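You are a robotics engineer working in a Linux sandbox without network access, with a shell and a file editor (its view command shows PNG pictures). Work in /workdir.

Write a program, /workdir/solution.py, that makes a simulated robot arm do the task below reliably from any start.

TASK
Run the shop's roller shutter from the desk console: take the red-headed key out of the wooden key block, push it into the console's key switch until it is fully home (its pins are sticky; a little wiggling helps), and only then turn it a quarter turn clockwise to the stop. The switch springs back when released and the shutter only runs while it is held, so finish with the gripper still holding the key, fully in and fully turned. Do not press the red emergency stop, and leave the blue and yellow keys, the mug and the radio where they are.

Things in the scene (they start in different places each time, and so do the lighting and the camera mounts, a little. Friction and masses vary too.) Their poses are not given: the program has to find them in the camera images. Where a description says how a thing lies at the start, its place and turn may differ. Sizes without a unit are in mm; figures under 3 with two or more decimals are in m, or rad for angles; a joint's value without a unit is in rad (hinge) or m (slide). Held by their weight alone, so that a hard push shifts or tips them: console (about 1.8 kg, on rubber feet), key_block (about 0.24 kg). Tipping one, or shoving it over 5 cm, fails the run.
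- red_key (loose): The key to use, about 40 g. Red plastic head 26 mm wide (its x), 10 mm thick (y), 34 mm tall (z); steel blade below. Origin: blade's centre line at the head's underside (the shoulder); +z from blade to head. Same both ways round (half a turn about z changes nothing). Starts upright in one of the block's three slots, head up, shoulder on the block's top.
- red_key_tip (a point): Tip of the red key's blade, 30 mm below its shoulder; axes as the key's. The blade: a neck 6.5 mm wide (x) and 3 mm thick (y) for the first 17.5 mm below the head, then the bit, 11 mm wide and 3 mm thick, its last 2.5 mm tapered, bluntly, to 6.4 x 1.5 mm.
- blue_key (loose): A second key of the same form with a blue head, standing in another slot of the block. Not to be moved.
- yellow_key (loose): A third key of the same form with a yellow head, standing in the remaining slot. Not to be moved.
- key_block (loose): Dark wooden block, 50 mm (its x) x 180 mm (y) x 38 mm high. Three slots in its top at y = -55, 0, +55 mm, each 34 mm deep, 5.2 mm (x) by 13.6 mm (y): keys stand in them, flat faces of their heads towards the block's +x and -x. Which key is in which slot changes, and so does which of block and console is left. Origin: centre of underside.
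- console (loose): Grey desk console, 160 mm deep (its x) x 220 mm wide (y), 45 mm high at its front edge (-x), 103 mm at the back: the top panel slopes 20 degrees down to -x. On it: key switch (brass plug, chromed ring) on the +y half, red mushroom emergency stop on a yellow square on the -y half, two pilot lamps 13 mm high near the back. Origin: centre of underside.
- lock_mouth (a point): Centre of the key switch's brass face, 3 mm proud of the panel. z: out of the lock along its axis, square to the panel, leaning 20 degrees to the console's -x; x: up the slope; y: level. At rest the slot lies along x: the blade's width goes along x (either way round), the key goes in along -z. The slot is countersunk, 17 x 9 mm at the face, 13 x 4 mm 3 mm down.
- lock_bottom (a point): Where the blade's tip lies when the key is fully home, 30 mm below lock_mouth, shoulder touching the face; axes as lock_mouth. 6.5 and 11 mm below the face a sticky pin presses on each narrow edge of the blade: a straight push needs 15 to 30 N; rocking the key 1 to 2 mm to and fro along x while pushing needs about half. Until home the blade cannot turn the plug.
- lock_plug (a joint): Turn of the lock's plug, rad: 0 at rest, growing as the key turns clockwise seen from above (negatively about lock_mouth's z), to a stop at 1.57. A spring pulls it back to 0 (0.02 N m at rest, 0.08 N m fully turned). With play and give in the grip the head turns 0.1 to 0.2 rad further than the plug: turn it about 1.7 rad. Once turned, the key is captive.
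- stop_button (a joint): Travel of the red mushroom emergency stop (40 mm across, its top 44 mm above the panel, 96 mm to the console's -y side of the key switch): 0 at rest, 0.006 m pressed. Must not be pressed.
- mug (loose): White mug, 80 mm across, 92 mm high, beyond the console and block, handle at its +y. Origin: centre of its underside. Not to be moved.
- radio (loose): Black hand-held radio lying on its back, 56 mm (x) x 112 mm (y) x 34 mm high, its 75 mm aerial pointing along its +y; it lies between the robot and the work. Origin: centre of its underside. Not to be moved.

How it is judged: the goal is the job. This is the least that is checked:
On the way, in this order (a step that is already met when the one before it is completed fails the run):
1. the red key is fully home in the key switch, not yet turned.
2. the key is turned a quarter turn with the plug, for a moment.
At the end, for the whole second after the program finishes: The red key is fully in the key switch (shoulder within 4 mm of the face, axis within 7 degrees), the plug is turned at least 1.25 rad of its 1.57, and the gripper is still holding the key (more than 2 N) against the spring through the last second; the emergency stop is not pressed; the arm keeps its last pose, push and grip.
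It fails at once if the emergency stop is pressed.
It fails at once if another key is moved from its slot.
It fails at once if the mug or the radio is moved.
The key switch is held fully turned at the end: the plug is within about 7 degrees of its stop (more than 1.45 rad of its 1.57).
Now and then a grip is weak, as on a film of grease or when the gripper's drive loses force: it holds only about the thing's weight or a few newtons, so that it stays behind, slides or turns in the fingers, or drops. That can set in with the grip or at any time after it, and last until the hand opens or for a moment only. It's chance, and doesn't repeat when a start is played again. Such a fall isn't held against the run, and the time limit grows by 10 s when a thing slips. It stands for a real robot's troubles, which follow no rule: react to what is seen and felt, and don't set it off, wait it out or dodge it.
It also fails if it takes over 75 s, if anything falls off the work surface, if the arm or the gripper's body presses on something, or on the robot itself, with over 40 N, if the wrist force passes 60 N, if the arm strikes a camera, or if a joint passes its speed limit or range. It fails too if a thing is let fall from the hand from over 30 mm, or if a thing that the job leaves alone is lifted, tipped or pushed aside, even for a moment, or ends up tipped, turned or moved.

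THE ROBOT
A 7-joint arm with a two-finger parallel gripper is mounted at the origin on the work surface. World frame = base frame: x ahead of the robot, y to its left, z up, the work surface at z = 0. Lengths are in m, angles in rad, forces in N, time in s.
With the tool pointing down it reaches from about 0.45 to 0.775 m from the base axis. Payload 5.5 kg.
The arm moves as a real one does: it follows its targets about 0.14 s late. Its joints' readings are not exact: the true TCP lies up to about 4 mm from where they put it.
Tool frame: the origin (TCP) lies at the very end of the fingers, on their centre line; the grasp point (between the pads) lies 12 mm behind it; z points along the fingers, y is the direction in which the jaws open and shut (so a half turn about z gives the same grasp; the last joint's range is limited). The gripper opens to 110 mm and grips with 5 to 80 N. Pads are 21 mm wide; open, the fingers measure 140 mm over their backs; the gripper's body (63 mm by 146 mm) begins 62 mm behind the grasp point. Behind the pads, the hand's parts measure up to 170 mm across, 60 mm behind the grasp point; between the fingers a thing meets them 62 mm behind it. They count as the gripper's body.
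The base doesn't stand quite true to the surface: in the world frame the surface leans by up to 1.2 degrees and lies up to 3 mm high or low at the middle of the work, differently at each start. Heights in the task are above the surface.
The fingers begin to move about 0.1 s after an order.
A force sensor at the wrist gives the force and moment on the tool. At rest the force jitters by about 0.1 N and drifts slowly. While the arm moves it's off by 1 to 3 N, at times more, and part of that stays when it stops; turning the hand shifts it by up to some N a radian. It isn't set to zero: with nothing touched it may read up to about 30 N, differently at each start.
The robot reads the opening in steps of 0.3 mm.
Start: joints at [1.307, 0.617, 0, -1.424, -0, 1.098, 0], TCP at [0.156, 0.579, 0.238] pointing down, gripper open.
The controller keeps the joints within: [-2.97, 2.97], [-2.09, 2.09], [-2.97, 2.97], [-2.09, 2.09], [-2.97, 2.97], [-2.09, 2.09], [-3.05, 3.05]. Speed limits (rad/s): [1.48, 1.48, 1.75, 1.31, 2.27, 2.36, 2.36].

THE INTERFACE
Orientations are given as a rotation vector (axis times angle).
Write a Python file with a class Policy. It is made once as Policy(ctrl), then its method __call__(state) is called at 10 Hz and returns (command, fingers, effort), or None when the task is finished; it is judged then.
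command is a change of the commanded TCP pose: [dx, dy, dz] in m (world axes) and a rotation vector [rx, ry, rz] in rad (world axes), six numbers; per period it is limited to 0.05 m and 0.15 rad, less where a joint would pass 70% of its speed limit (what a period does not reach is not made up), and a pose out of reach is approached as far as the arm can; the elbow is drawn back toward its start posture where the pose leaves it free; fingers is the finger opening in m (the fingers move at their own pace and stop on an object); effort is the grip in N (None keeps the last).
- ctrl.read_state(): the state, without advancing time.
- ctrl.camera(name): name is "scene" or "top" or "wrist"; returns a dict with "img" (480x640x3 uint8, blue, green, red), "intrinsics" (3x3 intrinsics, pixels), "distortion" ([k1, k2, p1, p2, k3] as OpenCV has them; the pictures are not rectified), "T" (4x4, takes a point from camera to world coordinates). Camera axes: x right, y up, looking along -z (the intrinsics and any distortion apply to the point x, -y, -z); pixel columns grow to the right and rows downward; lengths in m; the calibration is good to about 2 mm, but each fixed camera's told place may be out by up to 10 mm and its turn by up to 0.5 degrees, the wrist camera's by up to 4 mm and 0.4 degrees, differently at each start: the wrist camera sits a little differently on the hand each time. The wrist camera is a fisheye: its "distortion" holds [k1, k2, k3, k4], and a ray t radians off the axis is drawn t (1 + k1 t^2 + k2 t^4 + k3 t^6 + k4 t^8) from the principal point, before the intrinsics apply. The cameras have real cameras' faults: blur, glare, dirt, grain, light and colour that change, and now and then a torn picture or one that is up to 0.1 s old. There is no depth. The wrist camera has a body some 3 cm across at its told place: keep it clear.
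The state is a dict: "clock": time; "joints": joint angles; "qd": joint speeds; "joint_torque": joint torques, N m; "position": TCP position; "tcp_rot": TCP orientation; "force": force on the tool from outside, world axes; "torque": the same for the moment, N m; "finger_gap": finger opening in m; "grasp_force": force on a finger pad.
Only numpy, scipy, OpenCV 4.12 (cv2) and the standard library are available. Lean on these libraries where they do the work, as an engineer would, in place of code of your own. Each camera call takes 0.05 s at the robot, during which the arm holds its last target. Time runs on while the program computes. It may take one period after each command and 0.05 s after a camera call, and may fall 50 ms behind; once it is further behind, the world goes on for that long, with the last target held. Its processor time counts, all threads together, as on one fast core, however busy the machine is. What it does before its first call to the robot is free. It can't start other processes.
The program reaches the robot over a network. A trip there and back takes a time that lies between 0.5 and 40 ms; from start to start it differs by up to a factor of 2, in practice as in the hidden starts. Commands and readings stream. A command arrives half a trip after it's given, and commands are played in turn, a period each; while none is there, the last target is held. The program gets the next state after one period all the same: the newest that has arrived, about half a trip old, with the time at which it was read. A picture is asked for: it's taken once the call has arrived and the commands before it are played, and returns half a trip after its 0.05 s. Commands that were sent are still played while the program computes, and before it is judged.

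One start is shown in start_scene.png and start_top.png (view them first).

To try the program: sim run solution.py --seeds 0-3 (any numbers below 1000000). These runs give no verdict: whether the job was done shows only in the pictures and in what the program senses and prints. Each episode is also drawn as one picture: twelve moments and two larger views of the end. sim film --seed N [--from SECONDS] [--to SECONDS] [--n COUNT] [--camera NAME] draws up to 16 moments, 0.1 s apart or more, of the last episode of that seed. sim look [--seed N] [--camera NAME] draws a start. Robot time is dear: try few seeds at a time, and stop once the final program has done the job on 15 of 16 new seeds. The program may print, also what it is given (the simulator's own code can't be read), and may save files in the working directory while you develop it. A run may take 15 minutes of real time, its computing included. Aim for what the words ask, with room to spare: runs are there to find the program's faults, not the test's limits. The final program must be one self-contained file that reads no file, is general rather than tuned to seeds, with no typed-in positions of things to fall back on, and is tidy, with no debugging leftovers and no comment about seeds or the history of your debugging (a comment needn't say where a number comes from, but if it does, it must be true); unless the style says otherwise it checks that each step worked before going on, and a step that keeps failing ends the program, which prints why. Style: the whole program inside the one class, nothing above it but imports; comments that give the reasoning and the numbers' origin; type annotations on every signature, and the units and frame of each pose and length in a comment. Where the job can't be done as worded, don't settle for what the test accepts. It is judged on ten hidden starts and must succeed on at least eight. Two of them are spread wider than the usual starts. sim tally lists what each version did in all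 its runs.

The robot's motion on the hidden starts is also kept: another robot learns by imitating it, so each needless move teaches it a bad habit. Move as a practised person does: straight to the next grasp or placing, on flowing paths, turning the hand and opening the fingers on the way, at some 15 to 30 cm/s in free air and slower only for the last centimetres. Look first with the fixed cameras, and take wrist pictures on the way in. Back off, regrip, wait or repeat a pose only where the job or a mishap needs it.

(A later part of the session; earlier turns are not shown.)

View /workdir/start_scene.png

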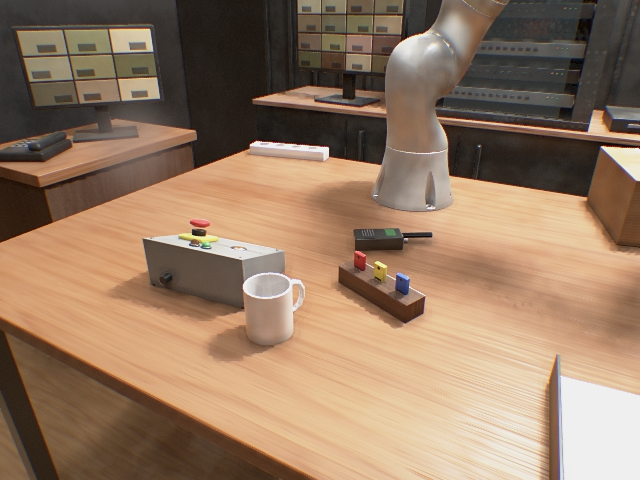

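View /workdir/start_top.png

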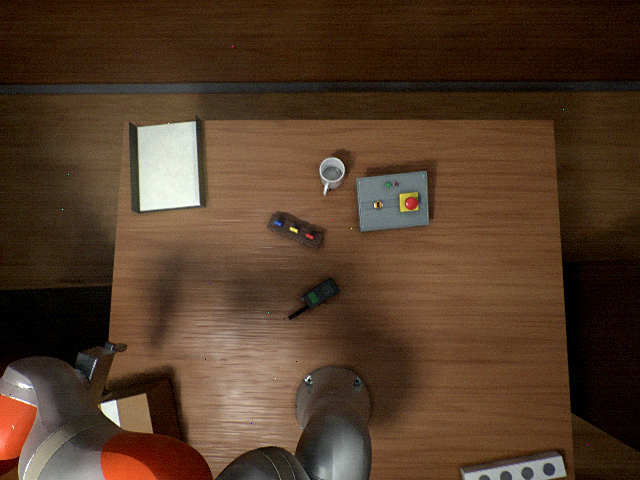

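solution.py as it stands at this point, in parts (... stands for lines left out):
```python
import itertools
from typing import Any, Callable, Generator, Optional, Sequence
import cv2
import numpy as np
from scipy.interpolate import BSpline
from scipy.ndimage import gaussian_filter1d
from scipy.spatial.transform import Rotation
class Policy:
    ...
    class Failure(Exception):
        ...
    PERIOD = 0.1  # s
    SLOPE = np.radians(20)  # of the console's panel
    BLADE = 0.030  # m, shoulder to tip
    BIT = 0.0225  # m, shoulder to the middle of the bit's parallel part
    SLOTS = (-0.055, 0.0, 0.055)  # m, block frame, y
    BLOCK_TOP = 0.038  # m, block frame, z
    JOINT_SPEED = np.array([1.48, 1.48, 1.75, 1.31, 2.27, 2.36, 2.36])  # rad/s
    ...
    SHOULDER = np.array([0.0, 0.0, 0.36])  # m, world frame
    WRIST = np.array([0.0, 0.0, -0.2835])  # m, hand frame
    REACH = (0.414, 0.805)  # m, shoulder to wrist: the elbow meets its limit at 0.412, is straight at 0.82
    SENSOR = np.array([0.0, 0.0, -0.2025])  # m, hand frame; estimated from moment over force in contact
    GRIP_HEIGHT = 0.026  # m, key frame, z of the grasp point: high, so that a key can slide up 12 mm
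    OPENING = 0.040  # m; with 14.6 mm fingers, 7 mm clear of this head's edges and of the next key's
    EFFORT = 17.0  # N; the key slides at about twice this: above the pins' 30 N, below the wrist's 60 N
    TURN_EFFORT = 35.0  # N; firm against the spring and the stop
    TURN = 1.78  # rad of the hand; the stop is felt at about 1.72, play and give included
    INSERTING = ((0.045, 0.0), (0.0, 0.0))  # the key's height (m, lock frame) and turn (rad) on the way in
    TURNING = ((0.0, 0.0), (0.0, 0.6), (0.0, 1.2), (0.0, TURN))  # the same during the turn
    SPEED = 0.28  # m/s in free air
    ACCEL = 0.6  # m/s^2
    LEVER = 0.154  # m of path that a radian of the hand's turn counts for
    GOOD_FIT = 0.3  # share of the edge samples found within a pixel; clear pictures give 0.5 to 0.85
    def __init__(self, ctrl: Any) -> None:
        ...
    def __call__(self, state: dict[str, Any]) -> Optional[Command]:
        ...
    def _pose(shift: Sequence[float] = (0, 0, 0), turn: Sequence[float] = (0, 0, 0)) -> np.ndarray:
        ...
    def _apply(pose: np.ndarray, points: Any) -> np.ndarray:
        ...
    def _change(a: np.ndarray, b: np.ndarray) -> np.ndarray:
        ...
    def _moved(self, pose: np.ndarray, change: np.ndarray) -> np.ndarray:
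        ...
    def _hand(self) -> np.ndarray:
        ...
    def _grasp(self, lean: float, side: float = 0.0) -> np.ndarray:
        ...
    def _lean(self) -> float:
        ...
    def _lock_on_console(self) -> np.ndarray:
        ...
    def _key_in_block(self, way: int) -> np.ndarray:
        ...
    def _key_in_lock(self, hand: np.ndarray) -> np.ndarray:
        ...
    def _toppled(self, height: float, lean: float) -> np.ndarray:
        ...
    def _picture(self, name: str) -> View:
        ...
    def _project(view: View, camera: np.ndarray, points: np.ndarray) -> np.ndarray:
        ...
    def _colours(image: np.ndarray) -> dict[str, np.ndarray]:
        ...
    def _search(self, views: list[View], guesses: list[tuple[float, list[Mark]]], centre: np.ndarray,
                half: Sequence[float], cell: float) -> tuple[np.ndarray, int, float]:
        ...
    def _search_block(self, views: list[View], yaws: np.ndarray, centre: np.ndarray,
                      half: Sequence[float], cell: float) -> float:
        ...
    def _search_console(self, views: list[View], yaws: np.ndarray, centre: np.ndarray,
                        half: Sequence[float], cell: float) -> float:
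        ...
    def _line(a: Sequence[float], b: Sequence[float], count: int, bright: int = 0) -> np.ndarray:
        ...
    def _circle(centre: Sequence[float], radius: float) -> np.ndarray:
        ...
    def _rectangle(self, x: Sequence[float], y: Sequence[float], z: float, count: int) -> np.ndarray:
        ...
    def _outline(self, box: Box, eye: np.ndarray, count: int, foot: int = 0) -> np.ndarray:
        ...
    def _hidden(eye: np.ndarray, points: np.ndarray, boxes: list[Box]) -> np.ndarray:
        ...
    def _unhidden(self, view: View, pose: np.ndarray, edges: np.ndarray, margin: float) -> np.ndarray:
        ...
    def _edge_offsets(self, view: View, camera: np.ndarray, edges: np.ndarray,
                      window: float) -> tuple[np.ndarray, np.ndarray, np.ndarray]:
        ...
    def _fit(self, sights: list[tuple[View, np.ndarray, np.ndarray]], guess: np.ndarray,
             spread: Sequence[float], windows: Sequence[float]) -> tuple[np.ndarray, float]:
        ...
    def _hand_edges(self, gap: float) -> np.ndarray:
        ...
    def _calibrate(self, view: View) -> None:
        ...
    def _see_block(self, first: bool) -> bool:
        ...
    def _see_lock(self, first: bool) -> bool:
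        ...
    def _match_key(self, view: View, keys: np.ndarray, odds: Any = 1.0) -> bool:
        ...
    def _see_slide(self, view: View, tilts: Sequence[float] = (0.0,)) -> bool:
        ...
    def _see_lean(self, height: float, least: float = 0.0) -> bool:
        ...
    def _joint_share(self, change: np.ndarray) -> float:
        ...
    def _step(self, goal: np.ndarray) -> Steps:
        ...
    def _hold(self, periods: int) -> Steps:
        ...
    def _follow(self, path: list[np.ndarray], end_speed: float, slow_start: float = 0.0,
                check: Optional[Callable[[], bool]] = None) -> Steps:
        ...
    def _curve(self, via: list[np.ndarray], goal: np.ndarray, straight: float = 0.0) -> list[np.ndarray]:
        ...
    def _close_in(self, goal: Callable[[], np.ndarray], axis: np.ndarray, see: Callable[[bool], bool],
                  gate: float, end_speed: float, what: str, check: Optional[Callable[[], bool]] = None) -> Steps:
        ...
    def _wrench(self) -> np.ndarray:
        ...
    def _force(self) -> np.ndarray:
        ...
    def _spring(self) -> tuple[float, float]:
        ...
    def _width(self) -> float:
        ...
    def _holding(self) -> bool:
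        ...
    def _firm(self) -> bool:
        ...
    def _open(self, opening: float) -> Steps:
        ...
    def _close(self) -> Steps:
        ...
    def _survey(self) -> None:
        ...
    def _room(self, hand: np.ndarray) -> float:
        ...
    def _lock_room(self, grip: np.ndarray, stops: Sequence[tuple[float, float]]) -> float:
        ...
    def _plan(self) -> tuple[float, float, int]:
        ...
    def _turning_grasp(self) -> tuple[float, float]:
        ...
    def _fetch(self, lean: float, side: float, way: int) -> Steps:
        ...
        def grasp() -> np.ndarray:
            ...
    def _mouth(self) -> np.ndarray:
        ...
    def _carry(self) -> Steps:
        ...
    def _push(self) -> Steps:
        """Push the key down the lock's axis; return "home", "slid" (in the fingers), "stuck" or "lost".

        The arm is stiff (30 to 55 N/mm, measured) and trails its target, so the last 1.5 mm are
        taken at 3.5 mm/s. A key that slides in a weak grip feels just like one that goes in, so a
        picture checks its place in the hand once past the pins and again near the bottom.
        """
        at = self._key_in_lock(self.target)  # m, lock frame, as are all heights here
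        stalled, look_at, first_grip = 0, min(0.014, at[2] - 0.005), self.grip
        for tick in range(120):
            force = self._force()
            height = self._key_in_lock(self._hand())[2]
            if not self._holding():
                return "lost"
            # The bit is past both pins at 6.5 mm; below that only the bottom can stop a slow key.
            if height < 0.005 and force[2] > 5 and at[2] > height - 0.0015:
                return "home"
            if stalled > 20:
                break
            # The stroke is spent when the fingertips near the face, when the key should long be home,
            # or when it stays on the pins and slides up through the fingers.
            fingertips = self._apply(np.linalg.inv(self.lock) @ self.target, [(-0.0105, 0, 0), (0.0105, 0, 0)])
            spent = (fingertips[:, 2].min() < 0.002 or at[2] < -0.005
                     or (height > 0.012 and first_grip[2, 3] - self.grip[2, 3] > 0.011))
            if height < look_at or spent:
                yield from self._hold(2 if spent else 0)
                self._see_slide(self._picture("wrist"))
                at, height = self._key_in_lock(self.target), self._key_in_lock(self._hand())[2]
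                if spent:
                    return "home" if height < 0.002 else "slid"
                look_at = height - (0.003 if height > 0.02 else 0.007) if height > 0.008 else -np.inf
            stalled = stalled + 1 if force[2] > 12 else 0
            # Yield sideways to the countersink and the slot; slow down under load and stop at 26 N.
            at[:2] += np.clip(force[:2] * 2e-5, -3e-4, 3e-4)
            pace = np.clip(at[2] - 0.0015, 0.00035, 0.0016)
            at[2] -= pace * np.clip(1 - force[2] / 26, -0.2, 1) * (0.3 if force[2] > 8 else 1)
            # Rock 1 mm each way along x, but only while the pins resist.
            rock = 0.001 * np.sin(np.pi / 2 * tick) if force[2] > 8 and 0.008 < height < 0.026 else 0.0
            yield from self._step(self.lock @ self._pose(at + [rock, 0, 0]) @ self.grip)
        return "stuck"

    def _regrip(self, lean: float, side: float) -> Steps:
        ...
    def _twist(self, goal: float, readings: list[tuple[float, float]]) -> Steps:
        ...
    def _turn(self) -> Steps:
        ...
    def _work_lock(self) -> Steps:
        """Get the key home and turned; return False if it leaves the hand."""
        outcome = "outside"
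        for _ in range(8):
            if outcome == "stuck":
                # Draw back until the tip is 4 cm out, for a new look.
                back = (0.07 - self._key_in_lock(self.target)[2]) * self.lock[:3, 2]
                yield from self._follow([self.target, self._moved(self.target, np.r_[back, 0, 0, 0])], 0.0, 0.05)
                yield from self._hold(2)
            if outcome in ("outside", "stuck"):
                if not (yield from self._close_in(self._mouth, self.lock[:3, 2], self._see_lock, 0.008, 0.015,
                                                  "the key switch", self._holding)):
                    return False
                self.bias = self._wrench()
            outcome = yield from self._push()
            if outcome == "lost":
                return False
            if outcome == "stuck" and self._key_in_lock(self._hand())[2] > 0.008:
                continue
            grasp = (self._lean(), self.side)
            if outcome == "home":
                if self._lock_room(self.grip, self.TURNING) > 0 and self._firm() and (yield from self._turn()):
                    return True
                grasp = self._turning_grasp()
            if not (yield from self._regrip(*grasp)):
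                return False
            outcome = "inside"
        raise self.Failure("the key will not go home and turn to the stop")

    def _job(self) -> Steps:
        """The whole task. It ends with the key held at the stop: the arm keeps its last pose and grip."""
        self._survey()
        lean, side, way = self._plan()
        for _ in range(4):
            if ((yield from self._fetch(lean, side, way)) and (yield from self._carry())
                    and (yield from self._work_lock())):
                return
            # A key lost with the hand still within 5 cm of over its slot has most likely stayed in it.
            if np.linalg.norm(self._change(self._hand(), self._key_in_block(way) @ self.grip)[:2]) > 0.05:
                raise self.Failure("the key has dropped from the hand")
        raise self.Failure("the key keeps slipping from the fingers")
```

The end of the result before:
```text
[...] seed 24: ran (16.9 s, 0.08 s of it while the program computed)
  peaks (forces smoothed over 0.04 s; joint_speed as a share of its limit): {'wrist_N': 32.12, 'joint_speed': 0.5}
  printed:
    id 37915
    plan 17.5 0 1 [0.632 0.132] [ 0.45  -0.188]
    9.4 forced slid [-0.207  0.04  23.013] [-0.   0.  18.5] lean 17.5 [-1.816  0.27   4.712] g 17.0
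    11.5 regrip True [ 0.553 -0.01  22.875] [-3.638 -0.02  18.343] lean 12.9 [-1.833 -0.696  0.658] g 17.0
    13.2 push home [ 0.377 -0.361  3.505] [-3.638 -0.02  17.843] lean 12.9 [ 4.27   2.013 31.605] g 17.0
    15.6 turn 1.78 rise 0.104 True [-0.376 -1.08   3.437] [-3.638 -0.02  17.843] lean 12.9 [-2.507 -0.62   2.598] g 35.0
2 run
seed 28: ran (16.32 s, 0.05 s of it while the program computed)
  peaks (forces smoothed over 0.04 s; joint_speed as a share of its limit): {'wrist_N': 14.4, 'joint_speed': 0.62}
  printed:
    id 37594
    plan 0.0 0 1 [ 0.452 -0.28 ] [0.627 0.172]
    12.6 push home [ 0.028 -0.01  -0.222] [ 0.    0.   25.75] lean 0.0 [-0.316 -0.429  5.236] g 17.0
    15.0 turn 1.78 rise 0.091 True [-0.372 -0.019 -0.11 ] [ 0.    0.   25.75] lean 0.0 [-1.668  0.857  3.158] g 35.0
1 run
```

```bash
cd /workdir && python3 show.py 37915 12.7 14 5| cut -c1-170; ls -t pics | head -4
```

View /workdir/a.png

```text
12.79 _work_lock/_push cmd [ 0.1 -0.2  3.1] at [ 0.1 -0.2  7.1] -0.00 F [ 0.2 -1.9  0.8] M [-36.7  15.4   6.2] g 9.9 17.0 q4 -1.97
12.89 _work_lock/_push cmd [ 0.1 -0.2  2.3] at [ 0.1 -0.2  6.4] 0.00 F [-0.4 -1.1  0.9] M [-32.9  16.3   6.1] g 9.9 17.0 q4 -1.97
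13.07 _work_lock/_push cmd [ 0.1 -0.2  2.3] at [ 0.1 -0.3  4.3] -0.00 F [  0.9   0.2  24.6] M [  8.0 114.4  -2.5] g 9.9 17.0 q4 -1.96
13.17 work_lock/_turn/_twist cmd [ 0.2 -0.2  2.5] at [ 0.4 -0.4  3.5] -0.00 F [  4.3   2.0  31.6] M [ 41.7  82.4 -11.7] g 9.9 17.0 q4 -1.96
13.27 work_lock/_turn/_twist cmd [ 0.2 -0.1  2.7] at [ 0.5 -0.4  2.9] 0.00 F [  4.9   1.9  33.1] M [41.4 74.6 -9.2] g 9.9 17.0 q4 -1.96
13.37 work_lock/_turn/_twist cmd [ 0.3 -0.2  2.8] at [ 0.4 -0.5  2.9] 0.02 F [ 1.6 -0.7 31.5] M [-15.4 133.1   9.5] g 9.9 17.0 q4 -1.96
13.47 work_lock/_turn/_twist cmd [ 0.3 -0.2  3.0] at [ 0.3 -0.5  3.0] 0.06 F [ 0.6 -2.9 26.3] M [-45.3 140.5  15.9] g 9.9 17.0 q4 -1.96
13.57 work_lock/_turn/_twist cmd [ 0.3 -0.3  3.1] at [ 0.3 -0.5  3.0] 0.13 F [-1.2 -4.1 21.1] M [-75.3 131.3  21.7] g 9.9 17.0 q4 -1.95
13.67 work_lock/_turn/_twist cmd [ 0.2 -0.3  3.1] at [ 0.2 -0.6  3.1] 0.23 F [-0.8 -4.2 17.3] M [-88.9 110.0  24.9] g 9.9 17.0 q4 -1.95
13.77 work_lock/_turn/_twist cmd [ 0.2 -0.4  3.2] at [ 0.2 -0.7  3.2] 0.33 F [-0.3 -4.6 15.3] M [-83.7  89.9  26.1] g 9.9 17.0 q4 -1.94
13.87 work_lock/_turn/_twist cmd [ 0.3 -0.5  3.3] at [ 0.2 -0.8  3.3] 0.44 F [ 0.5 -5.2 13.1] M [-88.3  82.5  26.1] g 9.9 17.0 q4 -1.94
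13.97 work_lock/_turn/_twist cmd [ 0.2 -0.5  3.3] at [ 0.2 -0.8  3.3] 0.55 F [-1.5 -4.1 12.1] M [-90.2  86.5  28.6] g 9.9 17.0 q4 -1.94
t 0.00 q 0.69 [-1.5  3.4 -0.8] [ 0.3  0.2  0.1]
t 3.11 q 0.71 [-1.6  3.4 -0.6] [ 0.3  0.2  0.2]
t 3.11 q 0.83 [ 641.7  121.3    6.8] [-11.6  -0.4   0.3]
t 3.49 q 0.81 [ 641.9  121.4    7.9] [-11.4  -0.4  -0.0]
t 7.47 q 0.77 [ 454.0 -201.1   72.5] [  0.4 -20.3  -0.3]
t 7.85 q 0.82 [ 453.8 -201.4   73.5] [  0.4 -20.3   0.2]
film_65_28.png
film_64_27.png
film_64_24.png
film_62_30.png
```

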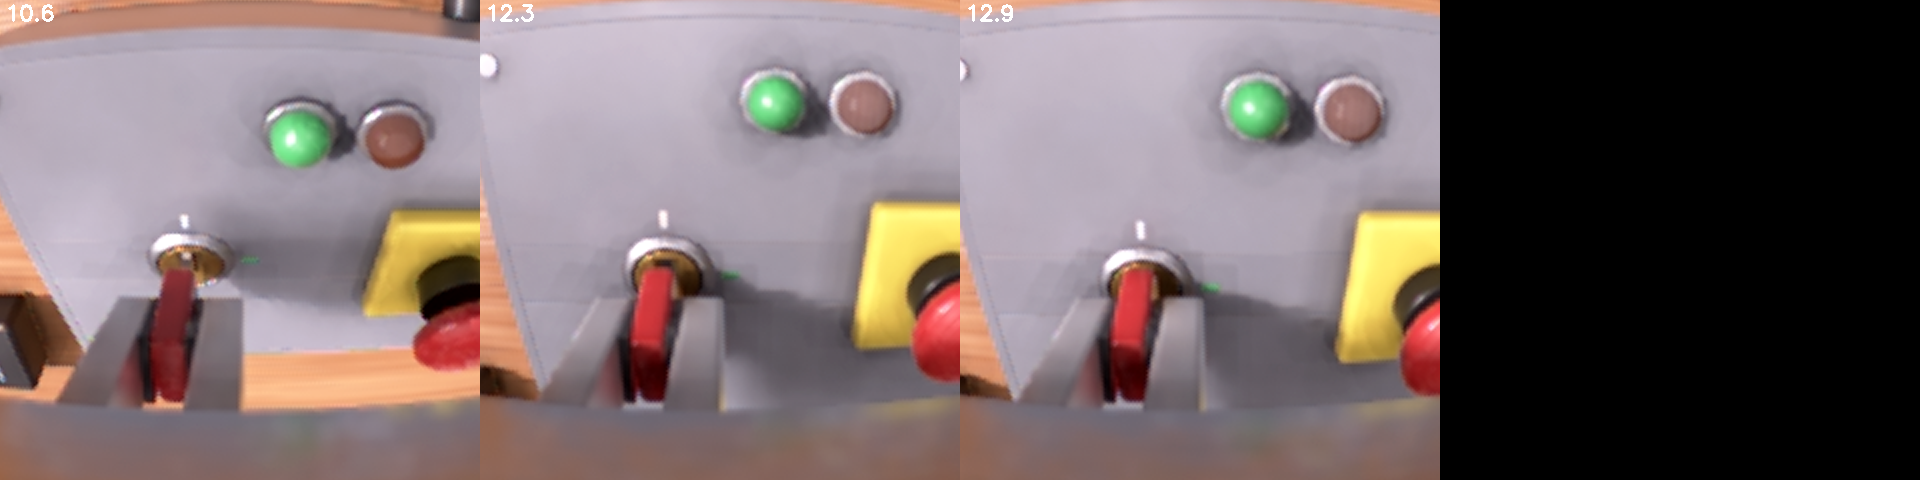

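```bash
cd /workdir && python3 - <<'EOF'
s=open('solution.py').read()
def rep(a,b):
    global s
    assert s.count(a)==1,(s.count(a),a)
    s=s.replace(a,b)
rep('''            if stalled > 20:
                break
''','''            if stalled > 20:
                # After a slip the height may be some mm out; the turn will tell if the key is home.
                return "home" if height < 0.008 else "stuck"
''')
rep('''            if outcome == "stuck" and self._key_in_lock(self._hand())[2] > 0.008:
''','''            if outcome == "stuck":
''')
rep('''                    and (yield from self._work_lock())):
                return
''','''                    and (yield from self._work_lock())):
                slide = self.GRIP_HEIGHT - self._apply(self.grip, (0, 0, -0.012))[2]  # m, key frame
                print(f"Done: the key is home and held at the stop, {1000 * slide:.0f} mm deeper in the grip than aimed.")
                return
''')
rep('''print(f"Done: the key is home and held at the stop, {1000 * slide:.0f} mm deeper in the grip than aimed.")''',
'''print(f"Done: the key is home and held at the stop; it slid {1000 * abs(slide):.0f} mm in the grip.")''')
rep("# A key lost with the hand still within 5 cm of over its slot has most likely stayed in it.","# With the hand less than 5 cm to the side of the slot, the key has most likely stayed in it.")
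open('solution.py','w').write(s)
EOF
awk 'length>120{print FILENAME": "FNR": "length}' solution.py; python3 -m pyflakes solution.py 2>&1 | head; grep -n "lambda\|print(" solution.py; sed -n '/def _push/,$p' solution.py; sim run solution.py --seeds 100-103
```

```text
86:            print(f"Stopped: {why}")
946:                print(f"Done: the key is home and held at the stop; it slid {1000 * abs(slide):.0f} mm in the grip.")
    def _push(self) -> Steps:
        """Push the key down the lock's axis; return "home", "slid" (in the fingers), "stuck" or "lost".

        The arm is stiff (30 to 55 N/mm, measured) and trails its target, so the last 1.5 mm are
        taken at 3.5 mm/s. A key that slides in a weak grip feels just like one that goes in, so a
        picture checks its place in the hand once past the pins and again near the bottom.
        """
        at = self._key_in_lock(self.target)  # m, lock frame, as are all heights here
        stalled, look_at, first_grip = 0, min(0.014, at[2] - 0.005), self.grip
        for tick in range(120):
            force = self._force()
            height = self._key_in_lock(self._hand())[2]
            if not self._holding():
                return "lost"
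            # The bit is past both pins at 6.5 mm; below that only the bottom can stop a slow key.
            if height < 0.005 and force[2] > 5 and at[2] > height - 0.0015:
                return "home"
            if stalled > 20:
                # After a slip the height may be some mm out; the turn will tell if the key is home.
                return "home" if height < 0.008 else "stuck"
            # The stroke is spent when the fingertips near the face, when the key should long be home,
            # or when it stays on the pins and slides up through the fingers.
            fingertips = self._apply(np.linalg.inv(self.lock) @ self.target, [(-0.0105, 0, 0), (0.0105, 0, 0)])
            spent = (fingertips[:, 2].min() < 0.002 or at[2] < -0.005
                     or (height > 0.012 and first_grip[2, 3] - self.grip[2, 3] > 0.011))
            if height < look_at or spent:
                yield from self._hold(2 if spent else 0)
                self._see_slide(self._picture("wrist"))
                at, height = self._key_in_lock(self.target), self._key_in_lock(self._hand())[2]
                if spent:
                    return "home" if height < 0.002 else "slid"
                look_at = height - (0.003 if height > 0.02 else 0.007) if height > 0.008 else -np.inf
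            stalled = stalled + 1 if force[2] > 12 else 0
            # Yield sideways to the countersink and the slot; slow down under load and stop at 26 N.
            at[:2] += np.clip(force[:2] * 2e-5, -3e-4, 3e-4)
            pace = np.clip(at[2] - 0.0015, 0.00035, 0.0016)
            at[2] -= pace * np.clip(1 - force[2] / 26, -0.2, 1) * (0.3 if force[2] > 8 else 1)
            # Rock 1 mm each way along x, but only while the pins resist.
            rock = 0.001 * np.sin(np.pi / 2 * tick) if force[2] > 8 and 0.008 < height < 0.026 else 0.0
            yield from self._step(self.lock @ self._pose(at + [rock, 0, 0]) @ self.grip)
        return "stuck"

    def _regrip(self, lean: float, side: float) -> Steps:
        """Take a new grip (rad) on the key in the lock, and set it upright; return whether it is held."""
        height = max(self._key_in_lock(self._hand())[2], 0.0)  # m, lock frame
        self.effort = self.EFFORT
        if height > 0.012:
            # So little of the blade is in that the key could fall out: only let go for a moment. If
            # neither the slot nor the jaws would catch it, first stand it nearly plumb.
            plumb = -0.3 if height > 0.018 and not self.side else 0.0
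            if plumb:
                yield from self._follow([self.target, self._toppled(height, plumb) @ self.grip], 0.0, 1.0)
                yield from self._hold(2)
            self.fingers = self._width() + 0.006
            yield from self._hold(1)
            if not (yield from self._close()):
                return False
            if self.side:
                self._see_slide(self._picture("wrist"))
            else:
                self._see_lean(height, 1.5 * plumb)
        else:
            # Jaws that pass the head's edges open wide enough for a toppled key.
            key = self.lock @ self._pose((0, 0, height))
            yield from self._open(0.07 if side or self.side else 0.018)
            old = np.array([self._lean(), self.side])
            offset = self._change(key @ self._grasp(*old), self.target)
            path = [self._moved(key @ self._grasp(*(old + s * ([lean, side] - old))), (1 - s) * offset)
                    for s in np.linspace(0, 1, 20)]
            self.side, self.grip = side, self._grasp(lean, side)
            yield from self._follow(path, 0.0)
            yield from self._hold(2)
            if not side and self._see_lean(height):
                # Follow the toppled key, with more lean if the reach asks for it.
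                key = self.target @ np.linalg.inv(self.grip)
                grips = [self._grasp(lean + extra) for extra in np.arange(0, 0.4, 0.04)]
                self.grip = grips[np.argmax([min(self._room(key @ grip), 0.001) for grip in grips])]
                yield from self._follow([self.target, key @ self.grip], 0.0)
                yield from self._hold(1)
            self.bias = self._wrench()
            if not (yield from self._close()):
                return False
        # Pads on the edges right the key as they close; on the flats the hand swings it upright.
        if not self.side:
            leaning = np.linalg.inv(self.lock) @ self.target @ np.linalg.inv(self.grip)  # key in the lock frame
            height = self._apply(leaning, (0, 0, -self.BIT))[2] + self.BIT + 0.0005
            yield from self._follow([self.target, self._toppled(height, 0.0) @ self.grip], 0.0, 1.0)
        return True

    def _twist(self, goal: float, readings: list[tuple[float, float]]) -> Steps:
        """Turn the key to goal (rad), noting what _spring reads; return False if the grip gives on the way."""
        at = self._key_in_lock(self.target)  # m, lock frame
        pace = 0.0  # rad a period
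        while self.angle != goal:
            force = self._force()
            left = goal - self.angle
            if left > 0 and not self._firm():
                return False
            readings.append(self._spring())
            # Until the push has eased, the light grip stays as a fuse for the wrist.
            if force[2] < 12:
                self.effort = self.TURN_EFFORT
            # Let the plug centre the hand, and keep 4 N on the shoulder.
            at += np.clip((force - [0, 0, 4]) * [1.5e-5, 1.5e-5, 6e-6], -2e-4, 2e-4)
            pace = min(pace + 0.03, 0.11, 0.02 + 0.35 * abs(left))
            while True:
                # A step that _step had to shorten would leave the arc, so shorten it here.
                angle = goal if abs(left) <= pace else self.angle + np.sign(left) * pace
                pose = self.lock @ self._pose(at, (0, 0, -angle)) @ self.grip
                if self._joint_share(self._change(self.target, pose)) < 0.55 or pace < 0.01:
                    break
                pace *= 0.8
            self.angle = angle
            yield from self._step(pose)
        return True

    def _turn(self) -> Steps:
        """Turn the key to the stop and return True, or ease it back to rest and return False.

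        The sensor's moment drifts with the hand's turn by more than the spring's, so the stop is
        known by a rise over the trend of the free turn just before it; it measured 0.05 to 0.3 N m.
        """
        readings: list[tuple[float, float]] = []
        for extra in (0.0, 0.06, 0.12):
            if not (yield from self._twist(self.TURN + extra, readings)):
                break
            for _ in range(4):
                yield from self._hold(1)
                readings.append(self._spring())
            angles, moments = np.transpose(readings)
            free = (angles > 1.2) & (angles < 1.66)
            if self._firm() and free.sum() > 2:
                rise = moments - np.polyval(np.polyfit(angles[free], moments[free], 1), angles)
                if rise[-3:].mean() > 0.03:
                    return True
        yield from self._twist(0.0, [])
        yield from self._hold(2)
        return False

    def _work_lock(self) -> Steps:
        """Get the key home and turned; return False if it leaves the hand."""
        outcome = "outside"
        for _ in range(8):
            if outcome == "stuck":
                # Draw back until the tip is 4 cm out, for a new look.
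                back = (0.07 - self._key_in_lock(self.target)[2]) * self.lock[:3, 2]
                yield from self._follow([self.target, self._moved(self.target, np.r_[back, 0, 0, 0])], 0.0, 0.05)
                yield from self._hold(2)
            if outcome in ("outside", "stuck"):
                if not (yield from self._close_in(self._mouth, self.lock[:3, 2], self._see_lock, 0.008, 0.015,
                                                  "the key switch", self._holding)):
                    return False
                self.bias = self._wrench()
            outcome = yield from self._push()
            if outcome == "lost":
                return False
            if outcome == "stuck":
                continue
            grasp = (self._lean(), self.side)
            if outcome == "home":
                if self._lock_room(self.grip, self.TURNING) > 0 and self._firm() and (yield from self._turn()):
                    return True
                grasp = self._turning_grasp()
            if not (yield from self._regrip(*grasp)):
                return False
            outcome = "inside"
        raise self.Failure("the key will not go home and turn to the stop")

    def _job(self) -> Steps:
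        """The whole task. It ends with the key held at the stop: the arm keeps its last pose and grip."""
        self._survey()
        lean, side, way = self._plan()
        for _ in range(4):
            if ((yield from self._fetch(lean, side, way)) and (yield from self._carry())
                    and (yield from self._work_lock())):
                slide = self.GRIP_HEIGHT - self._apply(self.grip, (0, 0, -0.012))[2]  # m, key frame
                print(f"Done: the key is home and held at the stop; it slid {1000 * abs(slide):.0f} mm in the grip.")
                return
            # With the hand less than 5 cm to the side of the slot, the key has most likely stayed in it.
            if np.linalg.norm(self._change(self._hand(), self._key_in_block(way) @ self.grip)[:2]) > 0.05:
                raise self.Failure("the key has dropped from the hand")
        raise self.Failure("the key keeps slipping from the fingers")
seed 100: ran (16.72 s, 0.08 s of it while the program computed)
  peaks (forces smoothed over 0.04 s; joint_speed as a share of its limit): {'wrist_N': 21.77, 'joint_speed': 0.62}
  printed:
    Done: the key is home and held at the stop; it slid 2 mm in the grip.
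seed 101: ran (14.47 s, 0.08 s of it while the program computed)
  peaks (forces smoothed over 0.04 s; joint_speed as a share of its limit): {'wrist_N': 17.29, 'joint_speed': 0.38}
  printed:
    Done: the key is home and held at the stop; it slid 3 mm in the grip.
seed 102: ran (16.67 s, 0.07 s of it while the program computed)
  peaks (forces smoothed over 0.04 s; joint_speed as a share of its limit): {'wrist_N': 21.49, 'joint_speed': 0.6}
  printed:
    Done: the key is home and held at the stop; it slid 1 mm in the grip.
seed 103: ran (14.86 s, 0.07 s of it while the program computed)
  peaks (forces smoothed over 0.04 s; joint_speed as a share of its limit): {'wrist_N': 21.1, 'joint_speed': 0.41}
  printed:
    Done: the key is home and held at the stop; it slid 1 mm in the grip.
seed 100 drawn, picture: /workdir/pics/film_69_100.png
seed 101 drawn, picture: /workdir/pics/film_69_101.png
seed 102 drawn, picture: /workdir/pics/film_69_102.png
seed 103 drawn, picture: /workdir/pics/film_69_103.png
4 run
```

View /workdir/pics/film_69_100.png

```bash
cd /workdir && sim run solution.py --seeds 104-109 | grep -v drawn
```

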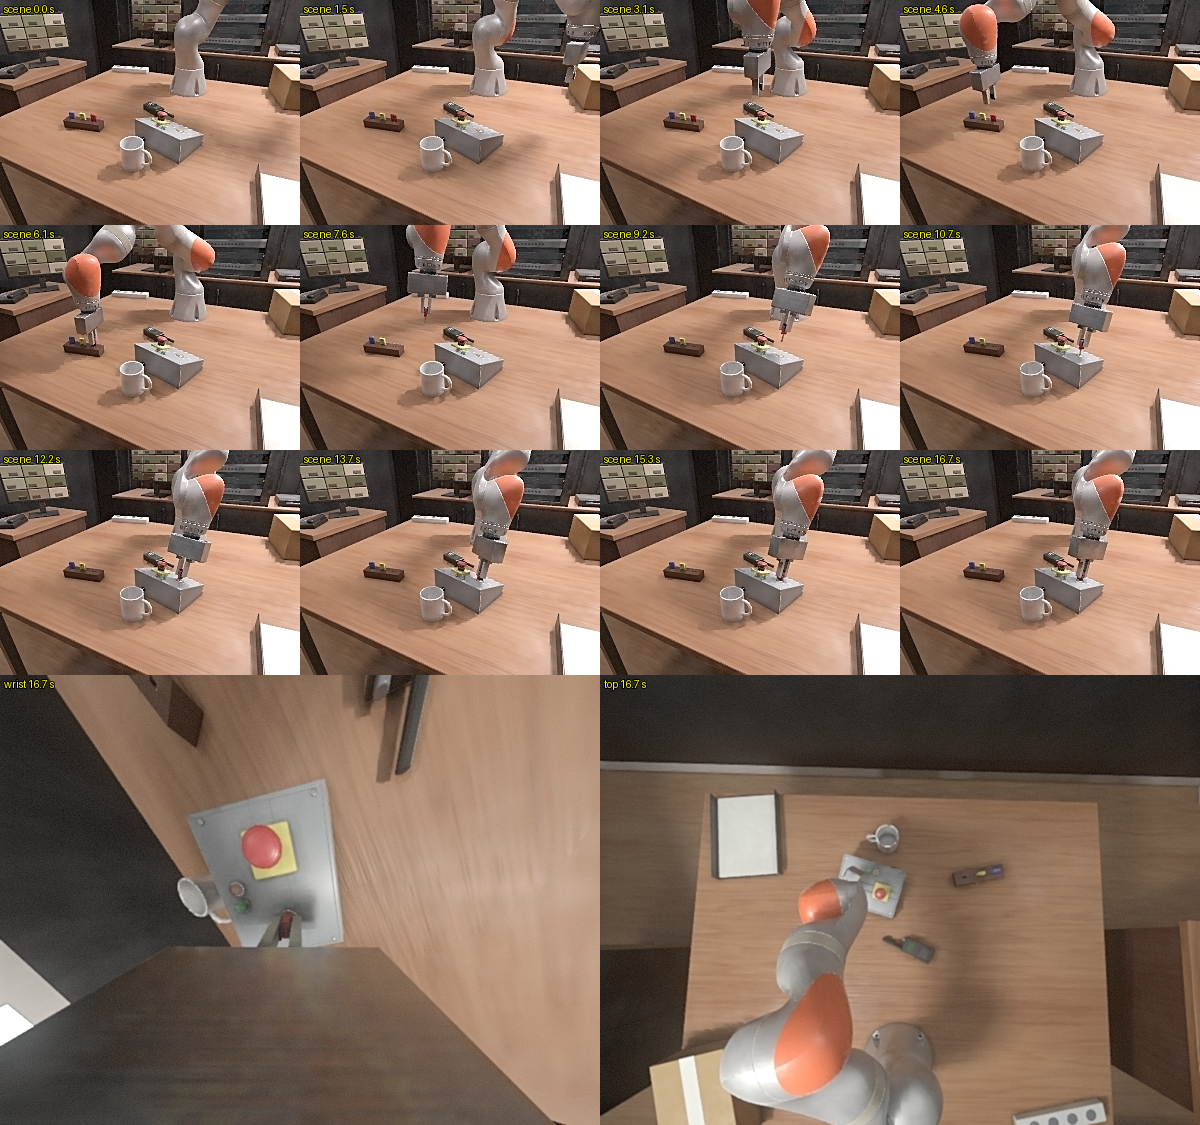

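```text
seed 104: ran (15.43 s, 0.06 s of it while the program computed)
  peaks (forces smoothed over 0.04 s; joint_speed as a share of its limit): {'wrist_N': 17.09, 'joint_speed': 0.61}
  printed:
    Done: the key is home and held at the stop; it slid 0 mm in the grip.
seed 105: ran (16.11 s, 0.06 s of it while the program computed)
  peaks (forces smoothed over 0.04 s; joint_speed as a share of its limit): {'wrist_N': 15.25, 'joint_speed': 0.63}
  printed:
    Done: the key is home and held at the stop; it slid 8 mm in the grip.
seed 106: ran (15.03 s, 0.08 s of it while the program computed)
  peaks (forces smoothed over 0.04 s; joint_speed as a share of its limit): {'wrist_N': 22.47, 'joint_speed': 0.42}
  printed:
    Done: the key is home and held at the stop; it slid 0 mm in the grip.
seed 107: ran (16.08 s, 0.07 s of it while the program computed)
  peaks (forces smoothed over 0.04 s; joint_speed as a share of its limit): {'wrist_N': 15.36, 'joint_speed': 0.58}
  printed:
    Done: the key is home and held at the stop; it slid 2 mm in the grip.
seed 108: ran (16.16 s, 0.07 s of it while the program computed)
  peaks (forces smoothed over 0.04 s; joint_speed as a share of its limit): {'wrist_N': 21.25, 'joint_speed': 0.41}
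  printed:
    Done: the key is home and held at the stop; it slid 2 mm in the grip.
seed 109: ran (14.63 s, 0.05 s of it while the program computed)
  peaks (forces smoothed over 0.04 s; joint_speed as a share of its limit): {'wrist_N': 20.08, 'joint_speed': 0.4}
  printed:
    Done: the key is home and held at the stop; it slid 5 mm in the grip.
6 run
```

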